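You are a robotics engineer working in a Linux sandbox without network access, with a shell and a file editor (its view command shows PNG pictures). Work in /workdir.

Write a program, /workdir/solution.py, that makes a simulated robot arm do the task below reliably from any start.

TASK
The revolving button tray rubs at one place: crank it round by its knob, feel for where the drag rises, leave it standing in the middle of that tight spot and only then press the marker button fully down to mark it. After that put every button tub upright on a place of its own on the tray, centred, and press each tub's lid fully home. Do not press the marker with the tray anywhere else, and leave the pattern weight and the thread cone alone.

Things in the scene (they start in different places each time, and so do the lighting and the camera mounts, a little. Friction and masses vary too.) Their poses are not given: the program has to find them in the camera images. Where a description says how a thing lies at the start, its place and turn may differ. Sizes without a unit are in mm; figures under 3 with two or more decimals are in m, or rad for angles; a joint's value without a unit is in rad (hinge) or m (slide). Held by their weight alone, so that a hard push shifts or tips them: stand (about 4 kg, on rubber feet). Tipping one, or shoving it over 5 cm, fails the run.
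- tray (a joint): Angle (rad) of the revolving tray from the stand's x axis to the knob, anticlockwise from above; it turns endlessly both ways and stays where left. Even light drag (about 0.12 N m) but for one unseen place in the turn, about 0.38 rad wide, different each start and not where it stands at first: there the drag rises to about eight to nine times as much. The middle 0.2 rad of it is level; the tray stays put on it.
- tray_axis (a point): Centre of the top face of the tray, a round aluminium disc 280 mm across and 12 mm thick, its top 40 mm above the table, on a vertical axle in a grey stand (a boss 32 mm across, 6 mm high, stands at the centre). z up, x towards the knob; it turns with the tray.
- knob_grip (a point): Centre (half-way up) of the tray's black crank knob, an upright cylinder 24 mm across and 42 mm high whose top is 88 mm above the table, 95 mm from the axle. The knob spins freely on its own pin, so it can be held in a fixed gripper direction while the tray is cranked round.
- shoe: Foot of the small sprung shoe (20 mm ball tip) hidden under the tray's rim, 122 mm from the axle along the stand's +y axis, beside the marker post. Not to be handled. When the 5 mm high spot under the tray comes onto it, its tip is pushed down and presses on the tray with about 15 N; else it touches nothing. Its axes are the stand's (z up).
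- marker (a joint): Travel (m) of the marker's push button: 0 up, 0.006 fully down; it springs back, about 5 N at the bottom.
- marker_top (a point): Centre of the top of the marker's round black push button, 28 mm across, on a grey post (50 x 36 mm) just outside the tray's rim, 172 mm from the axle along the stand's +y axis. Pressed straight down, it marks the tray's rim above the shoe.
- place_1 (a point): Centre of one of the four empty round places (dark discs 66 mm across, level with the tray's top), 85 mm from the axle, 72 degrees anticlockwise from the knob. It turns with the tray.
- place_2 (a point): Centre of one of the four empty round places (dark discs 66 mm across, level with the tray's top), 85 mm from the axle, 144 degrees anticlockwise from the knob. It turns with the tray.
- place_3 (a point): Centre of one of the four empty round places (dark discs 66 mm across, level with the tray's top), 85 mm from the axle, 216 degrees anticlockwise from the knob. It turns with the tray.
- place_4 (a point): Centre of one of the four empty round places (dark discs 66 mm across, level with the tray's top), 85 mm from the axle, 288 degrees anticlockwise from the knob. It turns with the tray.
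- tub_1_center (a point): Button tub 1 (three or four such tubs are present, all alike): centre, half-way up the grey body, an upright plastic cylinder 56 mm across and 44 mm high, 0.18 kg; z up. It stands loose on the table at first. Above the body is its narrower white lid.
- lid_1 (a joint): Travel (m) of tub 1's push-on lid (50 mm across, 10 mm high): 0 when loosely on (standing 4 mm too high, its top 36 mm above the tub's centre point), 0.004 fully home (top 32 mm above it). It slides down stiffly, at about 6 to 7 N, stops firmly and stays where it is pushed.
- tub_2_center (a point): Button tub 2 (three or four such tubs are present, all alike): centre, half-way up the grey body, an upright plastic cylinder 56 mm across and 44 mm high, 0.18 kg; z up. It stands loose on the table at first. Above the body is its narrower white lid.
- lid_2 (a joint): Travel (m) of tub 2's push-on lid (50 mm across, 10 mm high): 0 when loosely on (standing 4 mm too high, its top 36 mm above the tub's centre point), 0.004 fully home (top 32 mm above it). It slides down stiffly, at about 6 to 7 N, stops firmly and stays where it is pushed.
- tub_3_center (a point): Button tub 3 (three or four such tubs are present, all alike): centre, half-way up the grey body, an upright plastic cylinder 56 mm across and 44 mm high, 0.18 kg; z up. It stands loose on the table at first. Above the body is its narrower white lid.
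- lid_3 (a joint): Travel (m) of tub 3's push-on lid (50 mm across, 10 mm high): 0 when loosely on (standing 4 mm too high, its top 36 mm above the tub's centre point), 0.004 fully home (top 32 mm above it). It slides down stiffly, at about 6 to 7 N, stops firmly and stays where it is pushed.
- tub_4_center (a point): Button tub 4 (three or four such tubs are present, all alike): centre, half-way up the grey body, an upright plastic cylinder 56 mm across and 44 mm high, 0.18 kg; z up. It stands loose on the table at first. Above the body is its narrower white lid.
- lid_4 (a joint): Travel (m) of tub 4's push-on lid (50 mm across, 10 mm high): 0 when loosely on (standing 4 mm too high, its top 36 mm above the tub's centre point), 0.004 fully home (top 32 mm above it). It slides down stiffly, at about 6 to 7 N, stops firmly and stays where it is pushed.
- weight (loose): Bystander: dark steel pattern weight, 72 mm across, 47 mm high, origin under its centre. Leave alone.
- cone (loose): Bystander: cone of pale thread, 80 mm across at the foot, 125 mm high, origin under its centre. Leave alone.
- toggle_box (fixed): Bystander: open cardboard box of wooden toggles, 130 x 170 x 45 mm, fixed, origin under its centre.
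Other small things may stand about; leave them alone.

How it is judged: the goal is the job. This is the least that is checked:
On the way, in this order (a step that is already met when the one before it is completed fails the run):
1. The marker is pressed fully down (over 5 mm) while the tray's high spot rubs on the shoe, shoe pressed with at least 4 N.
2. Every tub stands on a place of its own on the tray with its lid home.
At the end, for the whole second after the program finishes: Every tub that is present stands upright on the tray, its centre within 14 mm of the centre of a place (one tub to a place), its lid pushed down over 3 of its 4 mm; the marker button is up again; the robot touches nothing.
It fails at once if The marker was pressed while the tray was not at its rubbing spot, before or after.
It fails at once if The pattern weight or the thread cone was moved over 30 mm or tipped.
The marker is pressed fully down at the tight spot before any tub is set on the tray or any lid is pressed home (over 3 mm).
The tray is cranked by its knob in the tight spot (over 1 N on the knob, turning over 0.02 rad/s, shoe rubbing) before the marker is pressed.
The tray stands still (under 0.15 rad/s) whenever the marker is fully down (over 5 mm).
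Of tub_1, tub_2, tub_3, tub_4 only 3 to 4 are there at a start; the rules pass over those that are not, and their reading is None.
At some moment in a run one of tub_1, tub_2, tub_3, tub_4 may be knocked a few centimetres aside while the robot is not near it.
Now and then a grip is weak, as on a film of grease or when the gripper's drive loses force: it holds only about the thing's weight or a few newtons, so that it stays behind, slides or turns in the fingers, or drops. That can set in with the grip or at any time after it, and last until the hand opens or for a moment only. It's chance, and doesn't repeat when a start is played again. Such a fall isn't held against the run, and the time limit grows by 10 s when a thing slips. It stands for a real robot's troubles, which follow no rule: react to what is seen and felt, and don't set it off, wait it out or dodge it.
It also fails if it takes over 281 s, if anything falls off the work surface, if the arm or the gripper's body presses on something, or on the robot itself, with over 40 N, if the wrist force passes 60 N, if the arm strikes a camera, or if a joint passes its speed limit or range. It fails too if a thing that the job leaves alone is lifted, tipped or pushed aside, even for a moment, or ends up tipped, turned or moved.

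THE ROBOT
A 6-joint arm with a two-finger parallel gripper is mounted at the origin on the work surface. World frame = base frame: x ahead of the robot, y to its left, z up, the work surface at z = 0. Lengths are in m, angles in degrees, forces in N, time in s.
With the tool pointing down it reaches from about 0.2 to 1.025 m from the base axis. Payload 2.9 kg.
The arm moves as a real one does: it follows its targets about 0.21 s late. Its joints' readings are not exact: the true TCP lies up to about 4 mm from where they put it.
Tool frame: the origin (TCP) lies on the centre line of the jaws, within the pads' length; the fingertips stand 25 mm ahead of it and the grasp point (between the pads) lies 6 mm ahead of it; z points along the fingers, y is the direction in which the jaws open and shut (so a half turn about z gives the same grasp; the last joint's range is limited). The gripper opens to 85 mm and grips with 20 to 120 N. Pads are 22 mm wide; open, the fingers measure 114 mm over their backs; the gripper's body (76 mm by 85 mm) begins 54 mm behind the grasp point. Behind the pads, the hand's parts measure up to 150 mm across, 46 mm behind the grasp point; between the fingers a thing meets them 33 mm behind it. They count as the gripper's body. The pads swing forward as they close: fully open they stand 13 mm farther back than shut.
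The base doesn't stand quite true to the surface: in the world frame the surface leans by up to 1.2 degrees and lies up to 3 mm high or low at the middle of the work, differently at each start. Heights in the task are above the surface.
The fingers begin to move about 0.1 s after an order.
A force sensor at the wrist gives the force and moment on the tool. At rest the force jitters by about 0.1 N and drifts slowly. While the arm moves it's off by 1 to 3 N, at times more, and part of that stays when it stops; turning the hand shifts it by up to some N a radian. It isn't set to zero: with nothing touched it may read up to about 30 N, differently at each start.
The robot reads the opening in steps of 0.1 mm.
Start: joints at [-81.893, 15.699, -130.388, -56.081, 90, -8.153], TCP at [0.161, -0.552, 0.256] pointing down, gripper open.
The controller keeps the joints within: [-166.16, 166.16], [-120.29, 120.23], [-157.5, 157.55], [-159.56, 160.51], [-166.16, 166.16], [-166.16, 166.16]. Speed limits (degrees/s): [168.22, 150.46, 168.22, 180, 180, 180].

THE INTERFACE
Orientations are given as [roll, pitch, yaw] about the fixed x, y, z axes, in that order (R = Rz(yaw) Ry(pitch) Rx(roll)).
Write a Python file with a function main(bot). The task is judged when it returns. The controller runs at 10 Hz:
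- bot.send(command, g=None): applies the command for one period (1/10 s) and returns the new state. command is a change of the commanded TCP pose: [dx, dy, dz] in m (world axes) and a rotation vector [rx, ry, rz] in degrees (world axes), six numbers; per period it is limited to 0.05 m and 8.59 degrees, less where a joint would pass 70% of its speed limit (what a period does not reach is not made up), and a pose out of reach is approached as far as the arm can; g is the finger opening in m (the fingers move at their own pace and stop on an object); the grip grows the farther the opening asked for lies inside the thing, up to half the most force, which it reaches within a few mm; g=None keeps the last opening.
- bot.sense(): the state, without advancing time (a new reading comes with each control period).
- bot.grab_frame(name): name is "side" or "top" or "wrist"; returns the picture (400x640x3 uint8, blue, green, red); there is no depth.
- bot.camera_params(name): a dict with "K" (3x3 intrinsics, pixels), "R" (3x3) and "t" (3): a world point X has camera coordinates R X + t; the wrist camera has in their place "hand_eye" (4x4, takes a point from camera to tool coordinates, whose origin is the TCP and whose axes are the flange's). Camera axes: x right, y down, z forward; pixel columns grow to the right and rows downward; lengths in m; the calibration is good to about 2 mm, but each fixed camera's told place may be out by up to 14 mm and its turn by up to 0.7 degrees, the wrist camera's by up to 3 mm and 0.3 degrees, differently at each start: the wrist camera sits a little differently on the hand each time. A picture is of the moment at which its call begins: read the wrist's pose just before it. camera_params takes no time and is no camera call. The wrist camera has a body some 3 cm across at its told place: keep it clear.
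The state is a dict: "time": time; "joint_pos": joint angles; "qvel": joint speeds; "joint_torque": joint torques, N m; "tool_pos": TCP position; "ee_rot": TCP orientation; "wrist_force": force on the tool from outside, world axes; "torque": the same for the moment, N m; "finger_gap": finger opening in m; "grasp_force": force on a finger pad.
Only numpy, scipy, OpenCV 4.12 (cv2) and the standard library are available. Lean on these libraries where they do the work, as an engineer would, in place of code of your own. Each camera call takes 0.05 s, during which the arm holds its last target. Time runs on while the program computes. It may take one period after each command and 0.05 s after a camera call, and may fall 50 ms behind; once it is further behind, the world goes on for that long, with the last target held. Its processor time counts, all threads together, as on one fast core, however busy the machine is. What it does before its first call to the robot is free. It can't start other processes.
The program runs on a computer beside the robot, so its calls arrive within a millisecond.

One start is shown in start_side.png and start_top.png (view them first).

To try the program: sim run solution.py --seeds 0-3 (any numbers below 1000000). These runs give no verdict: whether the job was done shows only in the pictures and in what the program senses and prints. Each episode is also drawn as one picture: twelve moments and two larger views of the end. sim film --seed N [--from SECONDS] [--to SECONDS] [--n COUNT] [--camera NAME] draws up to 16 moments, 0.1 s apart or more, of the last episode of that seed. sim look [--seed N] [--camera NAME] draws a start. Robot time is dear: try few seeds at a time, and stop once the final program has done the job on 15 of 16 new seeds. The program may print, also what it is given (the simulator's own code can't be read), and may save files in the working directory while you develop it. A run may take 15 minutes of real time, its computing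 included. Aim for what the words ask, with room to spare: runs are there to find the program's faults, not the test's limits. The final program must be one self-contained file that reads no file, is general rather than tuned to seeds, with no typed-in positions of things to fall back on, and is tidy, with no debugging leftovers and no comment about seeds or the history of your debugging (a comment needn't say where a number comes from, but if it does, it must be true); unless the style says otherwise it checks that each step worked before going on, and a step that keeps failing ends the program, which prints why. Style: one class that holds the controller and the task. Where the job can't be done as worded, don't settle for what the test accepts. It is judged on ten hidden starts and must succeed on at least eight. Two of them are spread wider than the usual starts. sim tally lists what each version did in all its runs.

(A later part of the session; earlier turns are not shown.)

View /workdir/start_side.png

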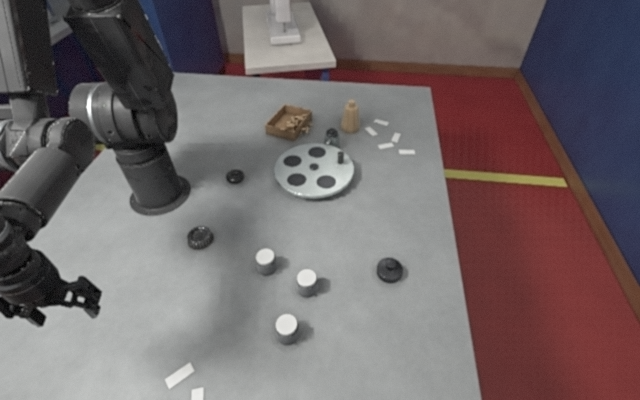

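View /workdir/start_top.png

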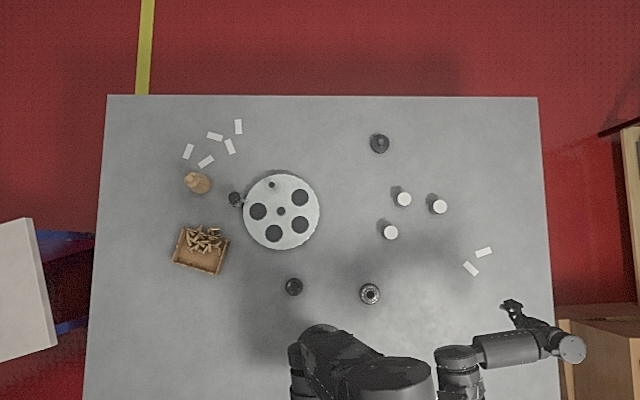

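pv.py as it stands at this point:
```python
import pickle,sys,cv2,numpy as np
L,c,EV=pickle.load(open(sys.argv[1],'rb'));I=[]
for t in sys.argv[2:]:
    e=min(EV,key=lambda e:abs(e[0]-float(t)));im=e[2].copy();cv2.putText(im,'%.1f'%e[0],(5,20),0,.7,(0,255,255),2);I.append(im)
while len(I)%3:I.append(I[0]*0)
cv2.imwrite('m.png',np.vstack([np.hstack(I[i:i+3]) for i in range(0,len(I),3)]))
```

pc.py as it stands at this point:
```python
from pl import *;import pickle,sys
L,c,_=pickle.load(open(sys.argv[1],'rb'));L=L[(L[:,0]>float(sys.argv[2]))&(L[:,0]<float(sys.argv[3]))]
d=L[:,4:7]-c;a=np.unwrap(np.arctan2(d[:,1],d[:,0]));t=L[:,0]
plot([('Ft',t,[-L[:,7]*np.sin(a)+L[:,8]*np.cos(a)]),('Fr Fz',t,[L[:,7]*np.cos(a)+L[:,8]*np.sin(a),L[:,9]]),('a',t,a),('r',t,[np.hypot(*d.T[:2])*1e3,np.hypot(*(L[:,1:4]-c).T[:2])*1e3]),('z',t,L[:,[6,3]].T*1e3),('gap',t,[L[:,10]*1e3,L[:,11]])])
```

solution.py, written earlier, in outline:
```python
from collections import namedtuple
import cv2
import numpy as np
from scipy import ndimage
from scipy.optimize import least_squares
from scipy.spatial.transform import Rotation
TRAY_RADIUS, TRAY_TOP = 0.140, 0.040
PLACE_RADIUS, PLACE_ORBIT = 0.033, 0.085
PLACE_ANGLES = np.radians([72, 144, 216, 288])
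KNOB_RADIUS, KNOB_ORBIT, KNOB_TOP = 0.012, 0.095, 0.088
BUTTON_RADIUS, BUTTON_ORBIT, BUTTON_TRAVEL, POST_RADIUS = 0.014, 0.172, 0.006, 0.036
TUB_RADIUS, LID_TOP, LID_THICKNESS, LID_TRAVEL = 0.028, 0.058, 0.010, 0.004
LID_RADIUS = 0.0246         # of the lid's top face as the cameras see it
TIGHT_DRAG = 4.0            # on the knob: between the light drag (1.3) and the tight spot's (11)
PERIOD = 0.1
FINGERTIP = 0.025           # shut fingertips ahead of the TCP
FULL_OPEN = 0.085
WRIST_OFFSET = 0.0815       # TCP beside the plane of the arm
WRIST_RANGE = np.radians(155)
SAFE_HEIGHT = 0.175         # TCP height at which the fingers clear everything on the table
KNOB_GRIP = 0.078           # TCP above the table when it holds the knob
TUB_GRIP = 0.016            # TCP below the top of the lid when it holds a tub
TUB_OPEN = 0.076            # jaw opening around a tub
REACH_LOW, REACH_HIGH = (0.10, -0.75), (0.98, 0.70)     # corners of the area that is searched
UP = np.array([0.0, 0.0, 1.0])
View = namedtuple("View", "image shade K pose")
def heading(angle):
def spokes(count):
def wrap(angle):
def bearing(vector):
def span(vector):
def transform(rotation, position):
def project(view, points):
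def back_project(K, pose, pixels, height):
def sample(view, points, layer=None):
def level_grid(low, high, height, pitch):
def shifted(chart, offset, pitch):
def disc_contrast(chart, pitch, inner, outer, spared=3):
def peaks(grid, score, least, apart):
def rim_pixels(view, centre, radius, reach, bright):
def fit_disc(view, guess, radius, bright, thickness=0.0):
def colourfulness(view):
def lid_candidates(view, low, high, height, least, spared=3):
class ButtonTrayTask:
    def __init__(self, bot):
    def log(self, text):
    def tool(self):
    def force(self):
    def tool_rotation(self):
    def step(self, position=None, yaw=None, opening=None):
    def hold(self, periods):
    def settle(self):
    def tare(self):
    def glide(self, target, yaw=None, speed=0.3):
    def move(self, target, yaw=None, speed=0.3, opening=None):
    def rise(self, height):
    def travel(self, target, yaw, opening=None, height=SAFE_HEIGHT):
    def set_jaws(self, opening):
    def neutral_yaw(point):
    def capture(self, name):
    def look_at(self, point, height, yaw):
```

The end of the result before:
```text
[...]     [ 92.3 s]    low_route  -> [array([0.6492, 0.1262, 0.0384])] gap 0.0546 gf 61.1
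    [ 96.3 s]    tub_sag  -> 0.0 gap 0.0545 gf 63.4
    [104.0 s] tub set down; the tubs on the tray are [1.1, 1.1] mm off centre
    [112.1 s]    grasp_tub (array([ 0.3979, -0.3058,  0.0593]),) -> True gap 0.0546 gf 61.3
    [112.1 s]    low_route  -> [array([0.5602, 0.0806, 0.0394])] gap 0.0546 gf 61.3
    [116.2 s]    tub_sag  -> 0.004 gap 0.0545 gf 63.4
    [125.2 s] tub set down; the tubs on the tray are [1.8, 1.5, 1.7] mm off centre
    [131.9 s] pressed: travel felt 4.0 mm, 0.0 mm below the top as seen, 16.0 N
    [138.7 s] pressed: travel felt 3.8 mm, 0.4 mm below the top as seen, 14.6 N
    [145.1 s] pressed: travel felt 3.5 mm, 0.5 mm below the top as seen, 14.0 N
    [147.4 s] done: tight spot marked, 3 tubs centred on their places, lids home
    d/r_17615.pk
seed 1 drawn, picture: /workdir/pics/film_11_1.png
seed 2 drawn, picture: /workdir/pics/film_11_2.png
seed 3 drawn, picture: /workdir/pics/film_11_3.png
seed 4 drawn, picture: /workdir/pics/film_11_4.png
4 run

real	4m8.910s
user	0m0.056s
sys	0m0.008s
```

```bash
cd /workdir; ls -t d | head; sim film --seed 3 --from 104 --to 110.6 --n 12 --camera wrist; python3 pv.py d/r_6876.pk 50.5 55.8 64.2; cp m.png m1.png; python3 pv.py d/r_35812.pk 90.2 100 136.6; cp m.png m2.png;python3 pv.py d/r_17615.pk 71.7 83 86; python3 -c "
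import cv2,numpy as np
cv2.imwrite('m1.png',np.vstack([cv2.imread(f) for f in ('m1.png','m2.png','m.png')]))"; python3 pc.py d/r_6876.pk 51 64
```

View /workdir/m1.png

View /workdir/m.png

```text
r_6876.pk
r_35812.pk
r_17615.pk
keep1.pk
log.pk
p_15500.pk
p_17615.pk
p_35812.pk
picture: /workdir/pics/part_0_3.png
```

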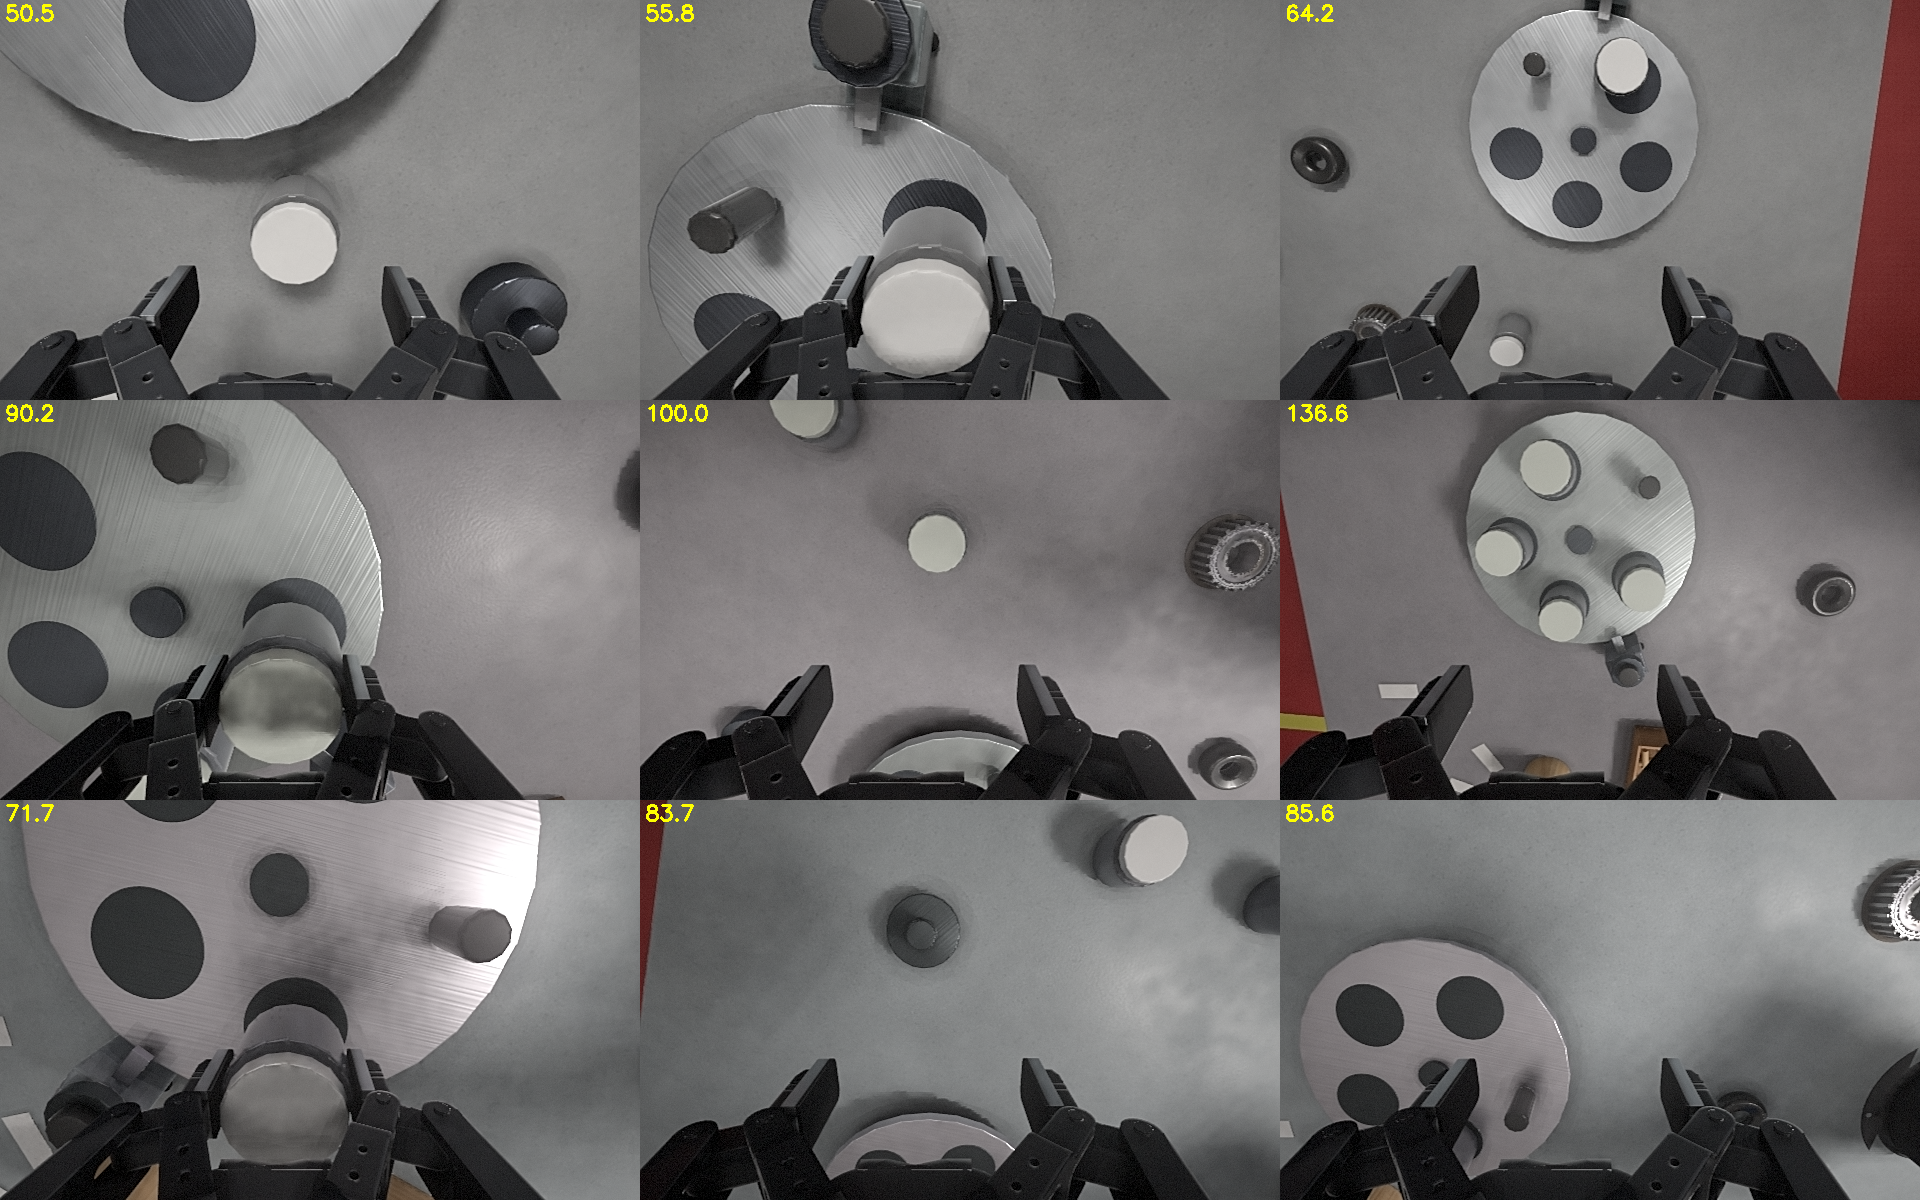

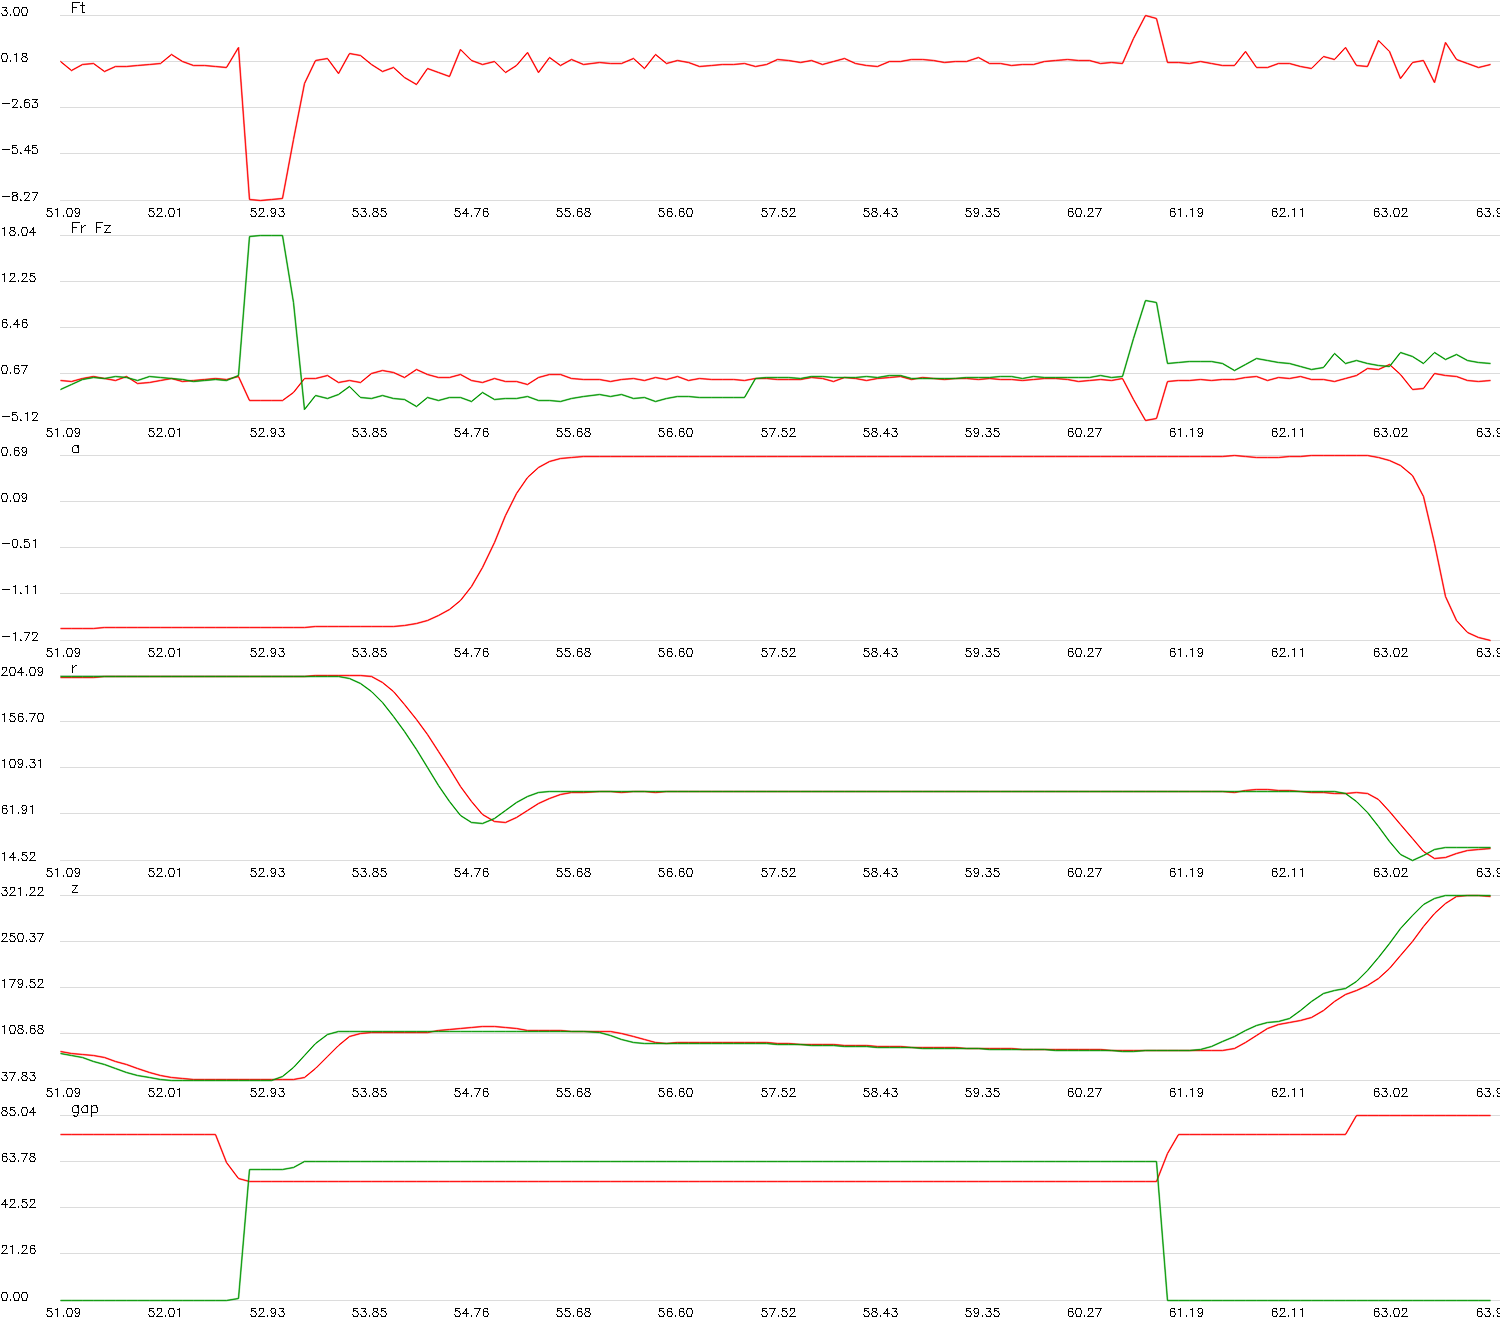

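View /workdir/pics/part_0_3.png

```bash
cd /workdir; cat > off3.py <<'E'
from solution import *
import pickle,time
np.set_printoptions(precision=3,suppress=True,linewidth=200)
for f,ln in (('r_35812',[.003,.0162,0]),('r_17615',[.0005,.0137,0]),('r_6876',[.016,-.004,0])):
  L,c,EV=pickle.load(open(f'd/{f}.pk','rb'));print(f)
  s=object.__new__(ButtonTrayTask);s.axis=c;s.lean=Rotation.from_rotvec(ln)
  for t,n,im,K,P in EV:
    v=View(im,np.log(cv2.cvtColor(im,cv2.COLOR_BGR2GRAY).astype('f4')+10),K,P);l=L[abs(L[:,0]-t).argmin()]
    if l[10]<.06 or n!='wrist' or t<45:continue
    for p in s.find_lids(v,l[4:7],.3):
        face=sample(v,p+spokes(24)[:,None]*np.linspace(.003,.021,5)[:,None])
        print('%.1f'%t,p,project(v,p).round(),np.percentile(face,[10,50,90])-np.median(v.shade[:260]))
E
python3 off3.py
```

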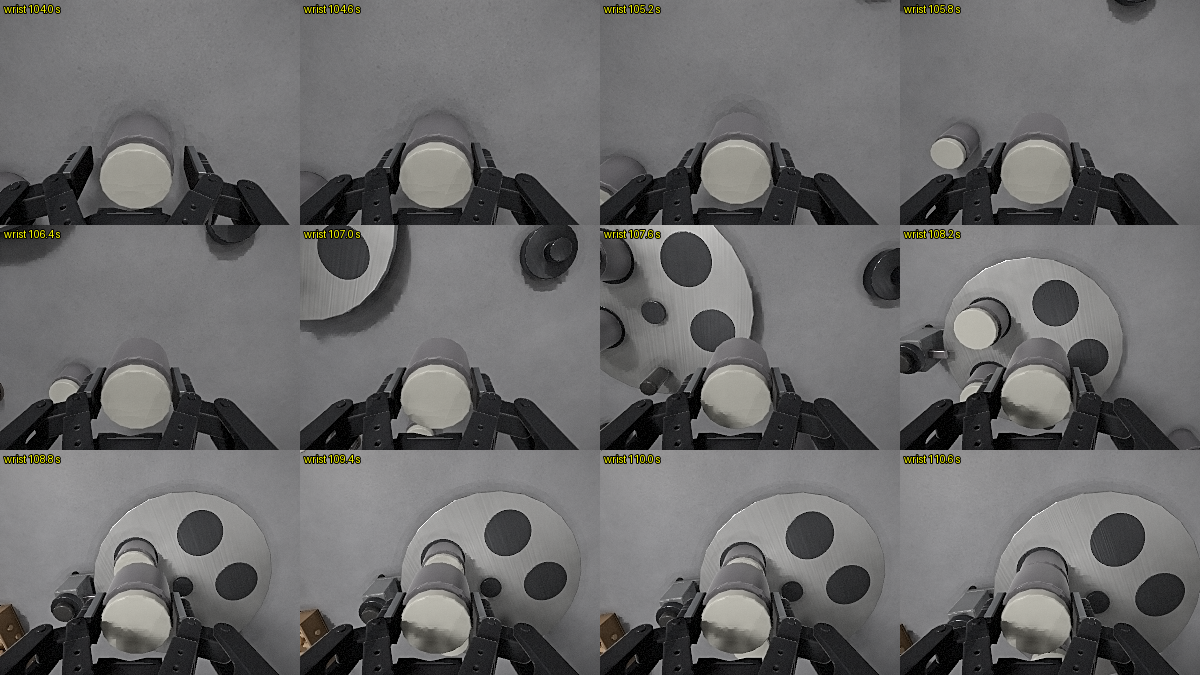

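```text
r_35812
51.7 [ 0.663 -0.086  0.056] [476. 187.] [0.267 0.299 0.325]
64.3 [ 0.534 -0.423  0.057] [524. 322.] [0.072 0.083 0.1  ]
64.3 [ 0.476 -0.285  0.058] [395. 280.] [-1.315 -0.348  0.216]
64.3 [ 0.508 -0.126  0.058] [296. 148.] [0.352 0.368 0.386]
68.0 [ 0.508 -0.127  0.058] [290. 244.] [0.492 0.508 0.519]
68.0 [ 0.477 -0.286  0.058] [562.  65.] [0.205 0.228 0.241]
81.0 [0.59  0.144 0.097] [235. 194.] [0.459 0.464 0.472]
81.0 [0.267 0.098 0.062] [441. 317.] [-1.109 -0.783 -0.309]
82.7 [ 0.665 -0.086  0.056] [288. 185.] [0.486 0.496 0.504]
82.7 [ 0.477 -0.285  0.058] [595. 172.] [0.188 0.199 0.212]
84.9 [ 0.665 -0.087  0.056] [291. 245.] [0.494 0.521 0.533]
97.5 [0.589 0.144 0.097] [312. 223.] [0.346 0.352 0.361]
100.0 [ 0.477 -0.287  0.058] [297. 144.] [0.327 0.35  0.376]
102.3 [ 0.535 -0.424  0.057] [64. 39.] [nan nan nan]
102.3 [ 0.477 -0.287  0.058] [290. 244.] [0.227 0.262 0.302]
117.2 [0.659 0.072 0.096] [220. 158.] [0.418 0.425 0.432]
117.2 [0.589 0.144 0.097] [285. 222.] [0.419 0.426 0.436]
117.2 [0.501 0.1   0.099] [366. 187.] [0.44  0.448 0.454]
120.3 [ 0.535 -0.423  0.057] [299. 141.] [0.236 0.244 0.26 ]
120.3 [ 0.358 -0.175  0.06 ] [457. 371.] [-1.868 -1.554 -1.395]
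122.4 [ 0.535 -0.423  0.057] [290. 245.] [0.039 0.092 0.144]
136.6 [0.659 0.072 0.096] [218. 154.] [0.42  0.427 0.434]
136.6 [ 0.613 -0.016  0.097] [265.  68.] [0.386 0.395 0.405]
136.6 [0.59  0.144 0.097] [280. 222.] [0.424 0.43  0.438]
136.6 [0.502 0.1   0.099] [363. 191.] [0.445 0.453 0.46 ]
136.6 [0.388 0.326 0.061] [416. 341.] [-1.477 -1.287 -1.143]
r_17615
51.4 [ 0.559 -0.133  0.057] [605. 213.] [0.383 0.389 0.396]
63.3 [ 0.56  -0.135  0.057] [298. 143.] [0.21  0.248 0.279]
65.4 [ 0.56  -0.135  0.057] [293. 243.] [-0.097 -0.002  0.043]
81.4 [0.536 0.241 0.098] [306. 223.] [0.301 0.337 0.361]
83.7 [ 0.558 -0.286  0.057] [516.  49.] [0.33  0.348 0.357]
83.7 [ 0.485 -0.018  0.058] [431. 335.] [-1.315 -1.195 -1.076]
87.7 [ 0.559 -0.287  0.057] [299. 146.] [0.294 0.317 0.343]
87.7 [ 0.398 -0.305  0.059] [472. 195.] [0.434 0.451 0.465]
89.9 [ 0.559 -0.286  0.057] [293. 243.] [-0.043  0.057  0.132]
89.9 [ 0.397 -0.305  0.059] [548. 315.] [0.394 0.412 0.434]
104.0 [0.535 0.241 0.098] [308. 223.] [0.302 0.338 0.361]
104.0 [0.649 0.126 0.096] [245.  84.] [0.444 0.462 0.487]
107.2 [ 0.398 -0.306  0.059] [299. 146.] [0.34  0.354 0.361]
109.6 [ 0.398 -0.306  0.059] [293. 243.] [0.171 0.293 0.315]
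125.2 [0.535 0.241 0.098] [354. 205.] [0.195 0.232 0.266]
125.2 [0.561 0.082 0.097] [288.  63.] [0.424 0.429 0.435]
125.2 [0.648 0.126 0.096] [220. 134.] [0.369 0.384 0.405]
147.4 [0.535 0.239 0.098] [349. 205.] [0.218 0.241 0.281]
147.4 [0.56  0.082 0.097] [291.  62.] [0.435 0.44  0.445]
147.4 [0.647 0.126 0.096] [220. 128.] [0.381 0.399 0.415]
r_6876
48.2 [ 0.426 -0.21   0.052] [114. 223.] [0.376 0.383 0.388]
48.2 [ 0.593 -0.12   0.054] [298. 145.] [0.396 0.402 0.412]
50.5 [ 0.592 -0.12   0.054] [294. 247.] [0.387 0.394 0.399]
64.2 [0.64  0.154 0.098] [342.  66.] [0.414 0.419 0.428]
64.2 [ 0.424 -0.207  0.052] [226. 352.] [0.287 0.312 0.345]
65.8 [0.64  0.155 0.098] [298. 145.] [0.416 0.422 0.428]
67.9 [0.638 0.156 0.098] [293. 243.] [0.369 0.383 0.393]
79.5 [0.656 0.134 0.098] [381. 127.] [0.409 0.415 0.424]
79.5 [ 0.423 -0.208  0.052] [111. 289.] [0.325 0.333 0.348]
82.0 [ 0.572 -0.428  0.049] [476. 319.] [0.347 0.359 0.374]
82.0 [ 0.456 -0.441  0.048] [370. 345.] [0.329 0.348 0.364]
82.0 [ 0.425 -0.212  0.052] [300. 150.] [0.396 0.409 0.418]
84.4 [ 0.424 -0.212  0.052] [294. 247.] [0.387 0.4   0.41 ]
99.2 [0.656 0.134 0.098] [355.  80.] [0.419 0.426 0.436]
99.2 [0.66  0.036 0.097] [376. 173.] [0.417 0.425 0.433]
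102.4 [ 0.458 -0.44   0.048] [190. 198.] [0.403 0.41  0.422]
102.4 [ 0.572 -0.43   0.049] [301. 150.] [0.405 0.411 0.418]
104.5 [ 0.571 -0.43   0.049] [292. 247.] [0.354 0.371 0.385]
104.5 [ 0.458 -0.44   0.048] [116. 299.] [-0.462  0.366  0.382]
121.7 [0.656 0.134 0.098] [356.  79.] [0.423 0.43  0.44 ]
121.7 [0.66  0.036 0.097] [378. 173.] [0.421 0.428 0.438]
121.7 [0.506 0.081 0.097] [228. 168.] [0.411 0.42  0.431]
125.0 [ 0.459 -0.44   0.048] [301. 148.] [0.4   0.405 0.414]
127.2 [ 0.457 -0.441  0.048] [293. 248.] [0.369 0.378 0.392]
143.5 [0.66  0.036 0.097] [337.  68.] [0.391 0.403 0.414]
143.5 [0.505 0.08  0.097] [315. 220.] [0.391 0.399 0.415]
143.5 [0.568 0.001 0.096] [380. 156.] [0.397 0.404 0.411]
174.3 [0.656 0.134 0.098] [324.  63.] [0.422 0.427 0.436]
174.3 [0.659 0.038 0.097] [382. 140.] [0.415 0.423 0.434]
174.3 [0.568 0.004 0.096] [331. 214.] [0.408 0.416 0.427]
174.3 [0.508 0.081 0.097] [244. 193.] [0.405 0.413 0.427]
```

```bash
cd /workdir; python3 - <<'E'
import pickle,numpy as np
np.set_printoptions(precision=4,suppress=True,linewidth=200)
L=np.vstack([pickle.load(open(f'd/{f}.pk','rb'))[0] for f in('r_17615','r_6876','r_35812')])
print(L[-12,4:7],L[-12,12:]);print(L[:,12:].min(0),L[:,12:].max(0))
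L=L[abs(L[:,13]+L[:,14]*-1*-1-L[:,15]*1+0)<1e9]
q=np.radians(L[:,12:]);r=L[:,4]*np.cos(q[:,0])+L[:,5]*np.sin(q[:,0])
for sg in (1,-1):
    B=lambda a,b:np.c_[np.ones_like(a),np.sin(a),np.cos(a),np.sin(a+sg*b),np.cos(a+sg*b)]
    x,res,*_=np.linalg.lstsq(B(q[:,1],q[:,2]),np.c_[r,L[:,6]],rcond=None);print(sg,x.T,np.sqrt(res/len(r)))
    a=np.radians(np.arange(-10,80,8.));P=B(a,a*0-np.radians(157))@x;print(np.c_[np.hypot(P[:,0],.0815),P[:,1]].T)
E
```

```text
[ 0.3211 -0.1676  0.2521] [ -40.4975   -9.324  -157.4418  -56.1409   89.8725   44.6665]
[ -81.8937  -10.0889 -157.5698 -115.7966   88.4245 -140.0068] [  28.3096   57.3616 -107.7935  -42.4006   90.1223  119.9833]
1 [[ 0.1984 -0.0554  0.5154 -0.042   0.3635]
 [ 0.1272 -0.4705  0.0537 -0.2543  0.0551]] [0.004  0.0089]
[[ 0.3797  0.3995  0.4157  0.4279  0.4359  0.4395  0.4386  0.4333  0.4236  0.4098  0.3921  0.371 ]
 [ 0.2654  0.237   0.2065  0.1745  0.1416  0.1084  0.0755  0.0437  0.0135 -0.0145 -0.0398 -0.0618]]
-1 [[ 0.2325  0.4657  0.0123  0.3657  0.006 ]
 [ 0.1103  0.0088  0.4722 -0.0011  0.3737]] [0.0011 0.0013]
[[0.367  0.3863 0.4029 0.4164 0.4265 0.4331 0.4361 0.4352 0.4307 0.4225 0.4109 0.396 ]
 [0.2598 0.2428 0.2232 0.2013 0.1778 0.1529 0.1271 0.1011 0.0752 0.05   0.026  0.0036]]
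```

```bash
cd /workdir; time (for s in $(seq 7 54); do echo $s $(sim look --seed $s --camera top | cut -d' ' -f2); done > looks.txt); cat > off4.py <<'E'
from solution import *
import pickle
np.set_printoptions(precision=3,suppress=True,linewidth=200)
L,c,EV=pickle.load(open('d/r_35812.pk','rb'));_,_,ref,K,P=EV[0];sh=np.array([.011,-.021,0])
def feat(im):
    return cv2.GaussianBlur((cv2.cvtColor(im,cv2.COLOR_BGR2HSV)[...,1]<70).astype('f4'),(0,0),5)
s=object.__new__(ButtonTrayTask);T=[]
for ln in open('looks.txt'):
    sd,f=ln.split();im=cv2.imread(f)
    _,H=cv2.findTransformECC(feat(ref),feat(im),np.eye(2,3,dtype='f4'),cv2.MOTION_AFFINE)
    im=cv2.warpAffine(im,H,(640,400),flags=cv2.WARP_INVERSE_MAP+1)
    v=View(im,np.log(cv2.cvtColor(im,cv2.COLOR_BGR2GRAY).astype('f4')+10),K,P)
    m=s.match_tray(v,REACH_LOW,REACH_HIGH,.04);li=np.array(lid_candidates(v,REACH_LOW,REACH_HIGH,LID_TOP,.2))
    s.axis=m[0];s.button=m[0];by=s.find_bystanders(v,0*sh)
    print(sd,m[0]+sh,'r %.3f a %.2f'%(span(m[0]+sh),m[1]),span(li+sh),span(li-m[0]).min().round(3))
    for p in li:cv2.circle(im,project(v,p).astype(int),9,(0,255,0))
    for p,r in by:cv2.circle(im,project(v,p).astype(int),12 if r>.03 else 1,(255,0,0))
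    T.append(im[100:320,160:480])
cv2.imwrite('m.png',np.vstack([np.hstack(T[i:i+6]) for i in range(0,48,6)]))
E
python3 off4.py
```

View /workdir/m.png

```text
7 [0.624 0.033 0.04 ] r 0.625 a -0.47 [0.451 0.629 0.566 0.627] 0.217
8 [0.537 0.087 0.04 ] r 0.544 a 0.84 [0.476 0.595 0.55 ] 0.307
9 [0.612 0.126 0.04 ] r 0.625 a 0.63 [0.442 0.577 0.675 0.688] 0.342
10 [0.498 0.12  0.04 ] r 0.512 a -0.26 [0.524 0.668 0.639 0.54 ] 0.219
11 [0.549 0.036 0.04 ] r 0.550 a -0.89 [0.557 0.527 0.612 0.438] 0.194
12 [0.618 0.06  0.04 ] r 0.621 a -0.47 [0.531 0.694 0.49  0.604] 0.198
13 [0.537 0.117 0.04 ] r 0.550 a -0.73 [0.528 0.645 0.678] 0.294
14 [0.549 0.051 0.04 ] r 0.551 a 0.58 [0.476 0.712 0.573 0.611] 0.239
15 [0.51  0.051 0.04 ] r 0.513 a -0.26 [0.455 0.703 0.563 0.594] 0.255
16 [0.54  0.126 0.04 ] r 0.555 a 0.05 [0.542 0.577 0.672 0.664] 0.283
17 [0.546 0.015 0.04 ] r 0.546 a -0.47 [0.574 0.718 0.568] 0.234
18 [0.555 0.15  0.04 ] r 0.575 a 0.31 [0.671 0.659 0.652 0.466] 0.291
19 [ 0.585 -0.006  0.04 ] r 0.585 a -0.63 [0.518 0.584 0.527 0.639] 0.199
20 [0.531 0.024 0.04 ] r 0.532 a -0.05 [0.586 0.642 0.576] 0.279
21 [0.558 0.099 0.04 ] r 0.567 a -0.10 [0.586 0.692 0.684 0.644] 0.264
22 [0.612 0.012 0.04 ] r 0.612 a 0.10 [0.554 0.465 0.655 0.626] 0.237
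23 [0.534 0.153 0.04 ] r 0.555 a -0.10 [0.452 0.592 0.663] 0.303
24 [0.513 0.15  0.04 ] r 0.534 a 0.10 [0.623 0.598 0.531] 0.276
25 [ 0.54  -0.006  0.04 ] r 0.540 a -0.79 [0.524 0.683 0.55 ] 0.245
26 [0.609 0.048 0.04 ] r 0.611 a 0.68 [0.67  0.479 0.444] 0.228
27 [0.57  0.153 0.04 ] r 0.590 a 0.47 [0.507 0.68  0.528] 0.376
28 [0.507 0.183 0.04 ] r 0.539 a -0.99 [0.47  0.628 0.697] 0.231
29 [0.492 0.186 0.04 ] r 0.526 a -0.68 [0.442 0.604 0.625 0.528] 0.369
30 [0.6   0.012 0.04 ] r 0.600 a 0.52 [0.538 0.513 0.622] 0.292
31 [0.579 0.069 0.04 ] r 0.583 a 0.26 [0.59  0.459 0.57  0.506] 0.233
32 [0.495 0.093 0.04 ] r 0.504 a 0.16 [0.492 0.642 0.56 ] 0.225
33 [0.51  0.147 0.04 ] r 0.531 a -0.05 [0.497 0.58  0.69  0.685] 0.353
34 [0.522 0.084 0.04 ] r 0.529 a 0.16 [0.536 0.528 0.588 0.677] 0.253
35 [ 0.54  -0.006  0.04 ] r 0.540 a -0.10 [0.686 0.576 0.527] 0.231
36 [ 0.597 -0.003  0.04 ] r 0.597 a 0.21 [0.61  0.68  0.49  0.724] 0.226
37 [0.552 0.018 0.04 ] r 0.552 a 0.00 [0.629 0.566 0.659] 0.199
38 [0.561 0.102 0.04 ] r 0.570 a 0.79 [0.521 0.541 0.534 0.643] 0.268
39 [0.609 0.12  0.04 ] r 0.621 a 0.00 [0.585 0.575 0.622] 0.288
40 [0.54  0.111 0.04 ] r 0.551 a -0.05 [0.594 0.677 0.521 0.582] 0.285
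41 [0.606 0.    0.04 ] r 0.606 a 0.84 [0.443 0.544 0.601] 0.259
42 [0.495 0.093 0.04 ] r 0.504 a -0.37 [0.518 0.688 0.612 0.603] 0.237
43 [0.606 0.111 0.04 ] r 0.616 a 0.47 [0.63  0.57  0.671 0.533] 0.218
44 [0.543 0.096 0.04 ] r 0.551 a 0.00 [0.49  0.666 0.528] 0.315
45 [0.54  0.045 0.04 ] r 0.542 a 0.37 [0.564 0.703 0.645 0.628] 0.225
46 [0.621 0.027 0.04 ] r 0.622 a 0.73 [0.615 0.61  0.536] 0.269
47 [0.597 0.123 0.04 ] r 0.610 a 0.37 [0.53  0.429 0.704 0.712] 0.227
48 [0.522 0.069 0.04 ] r 0.527 a 0.42 [0.425 0.643 0.51  0.649] 0.284
49 [0.504 0.153 0.04 ] r 0.527 a 0.37 [0.561 0.645 0.499 0.661] 0.239
50 [0.582 0.132 0.04 ] r 0.597 a 0.10 [0.619 0.481 0.659] 0.306
51 [0.576 0.018 0.04 ] r 0.576 a 0.21 [0.484 0.706 0.601 0.64 ] 0.219
52 [0.597 0.108 0.04 ] r 0.607 a -0.31 [0.528 0.679 0.605] 0.411
53 [0.507 0.084 0.04 ] r 0.514 a -0.10 [0.446 0.645 0.6   0.542] 0.229
54 [0.513 0.12  0.04 ] r 0.527 a -0.47 [0.675 0.451 0.593 0.717] 0.259

real	2m33.673s
user	0m2.594s
sys	0m0.792s
```

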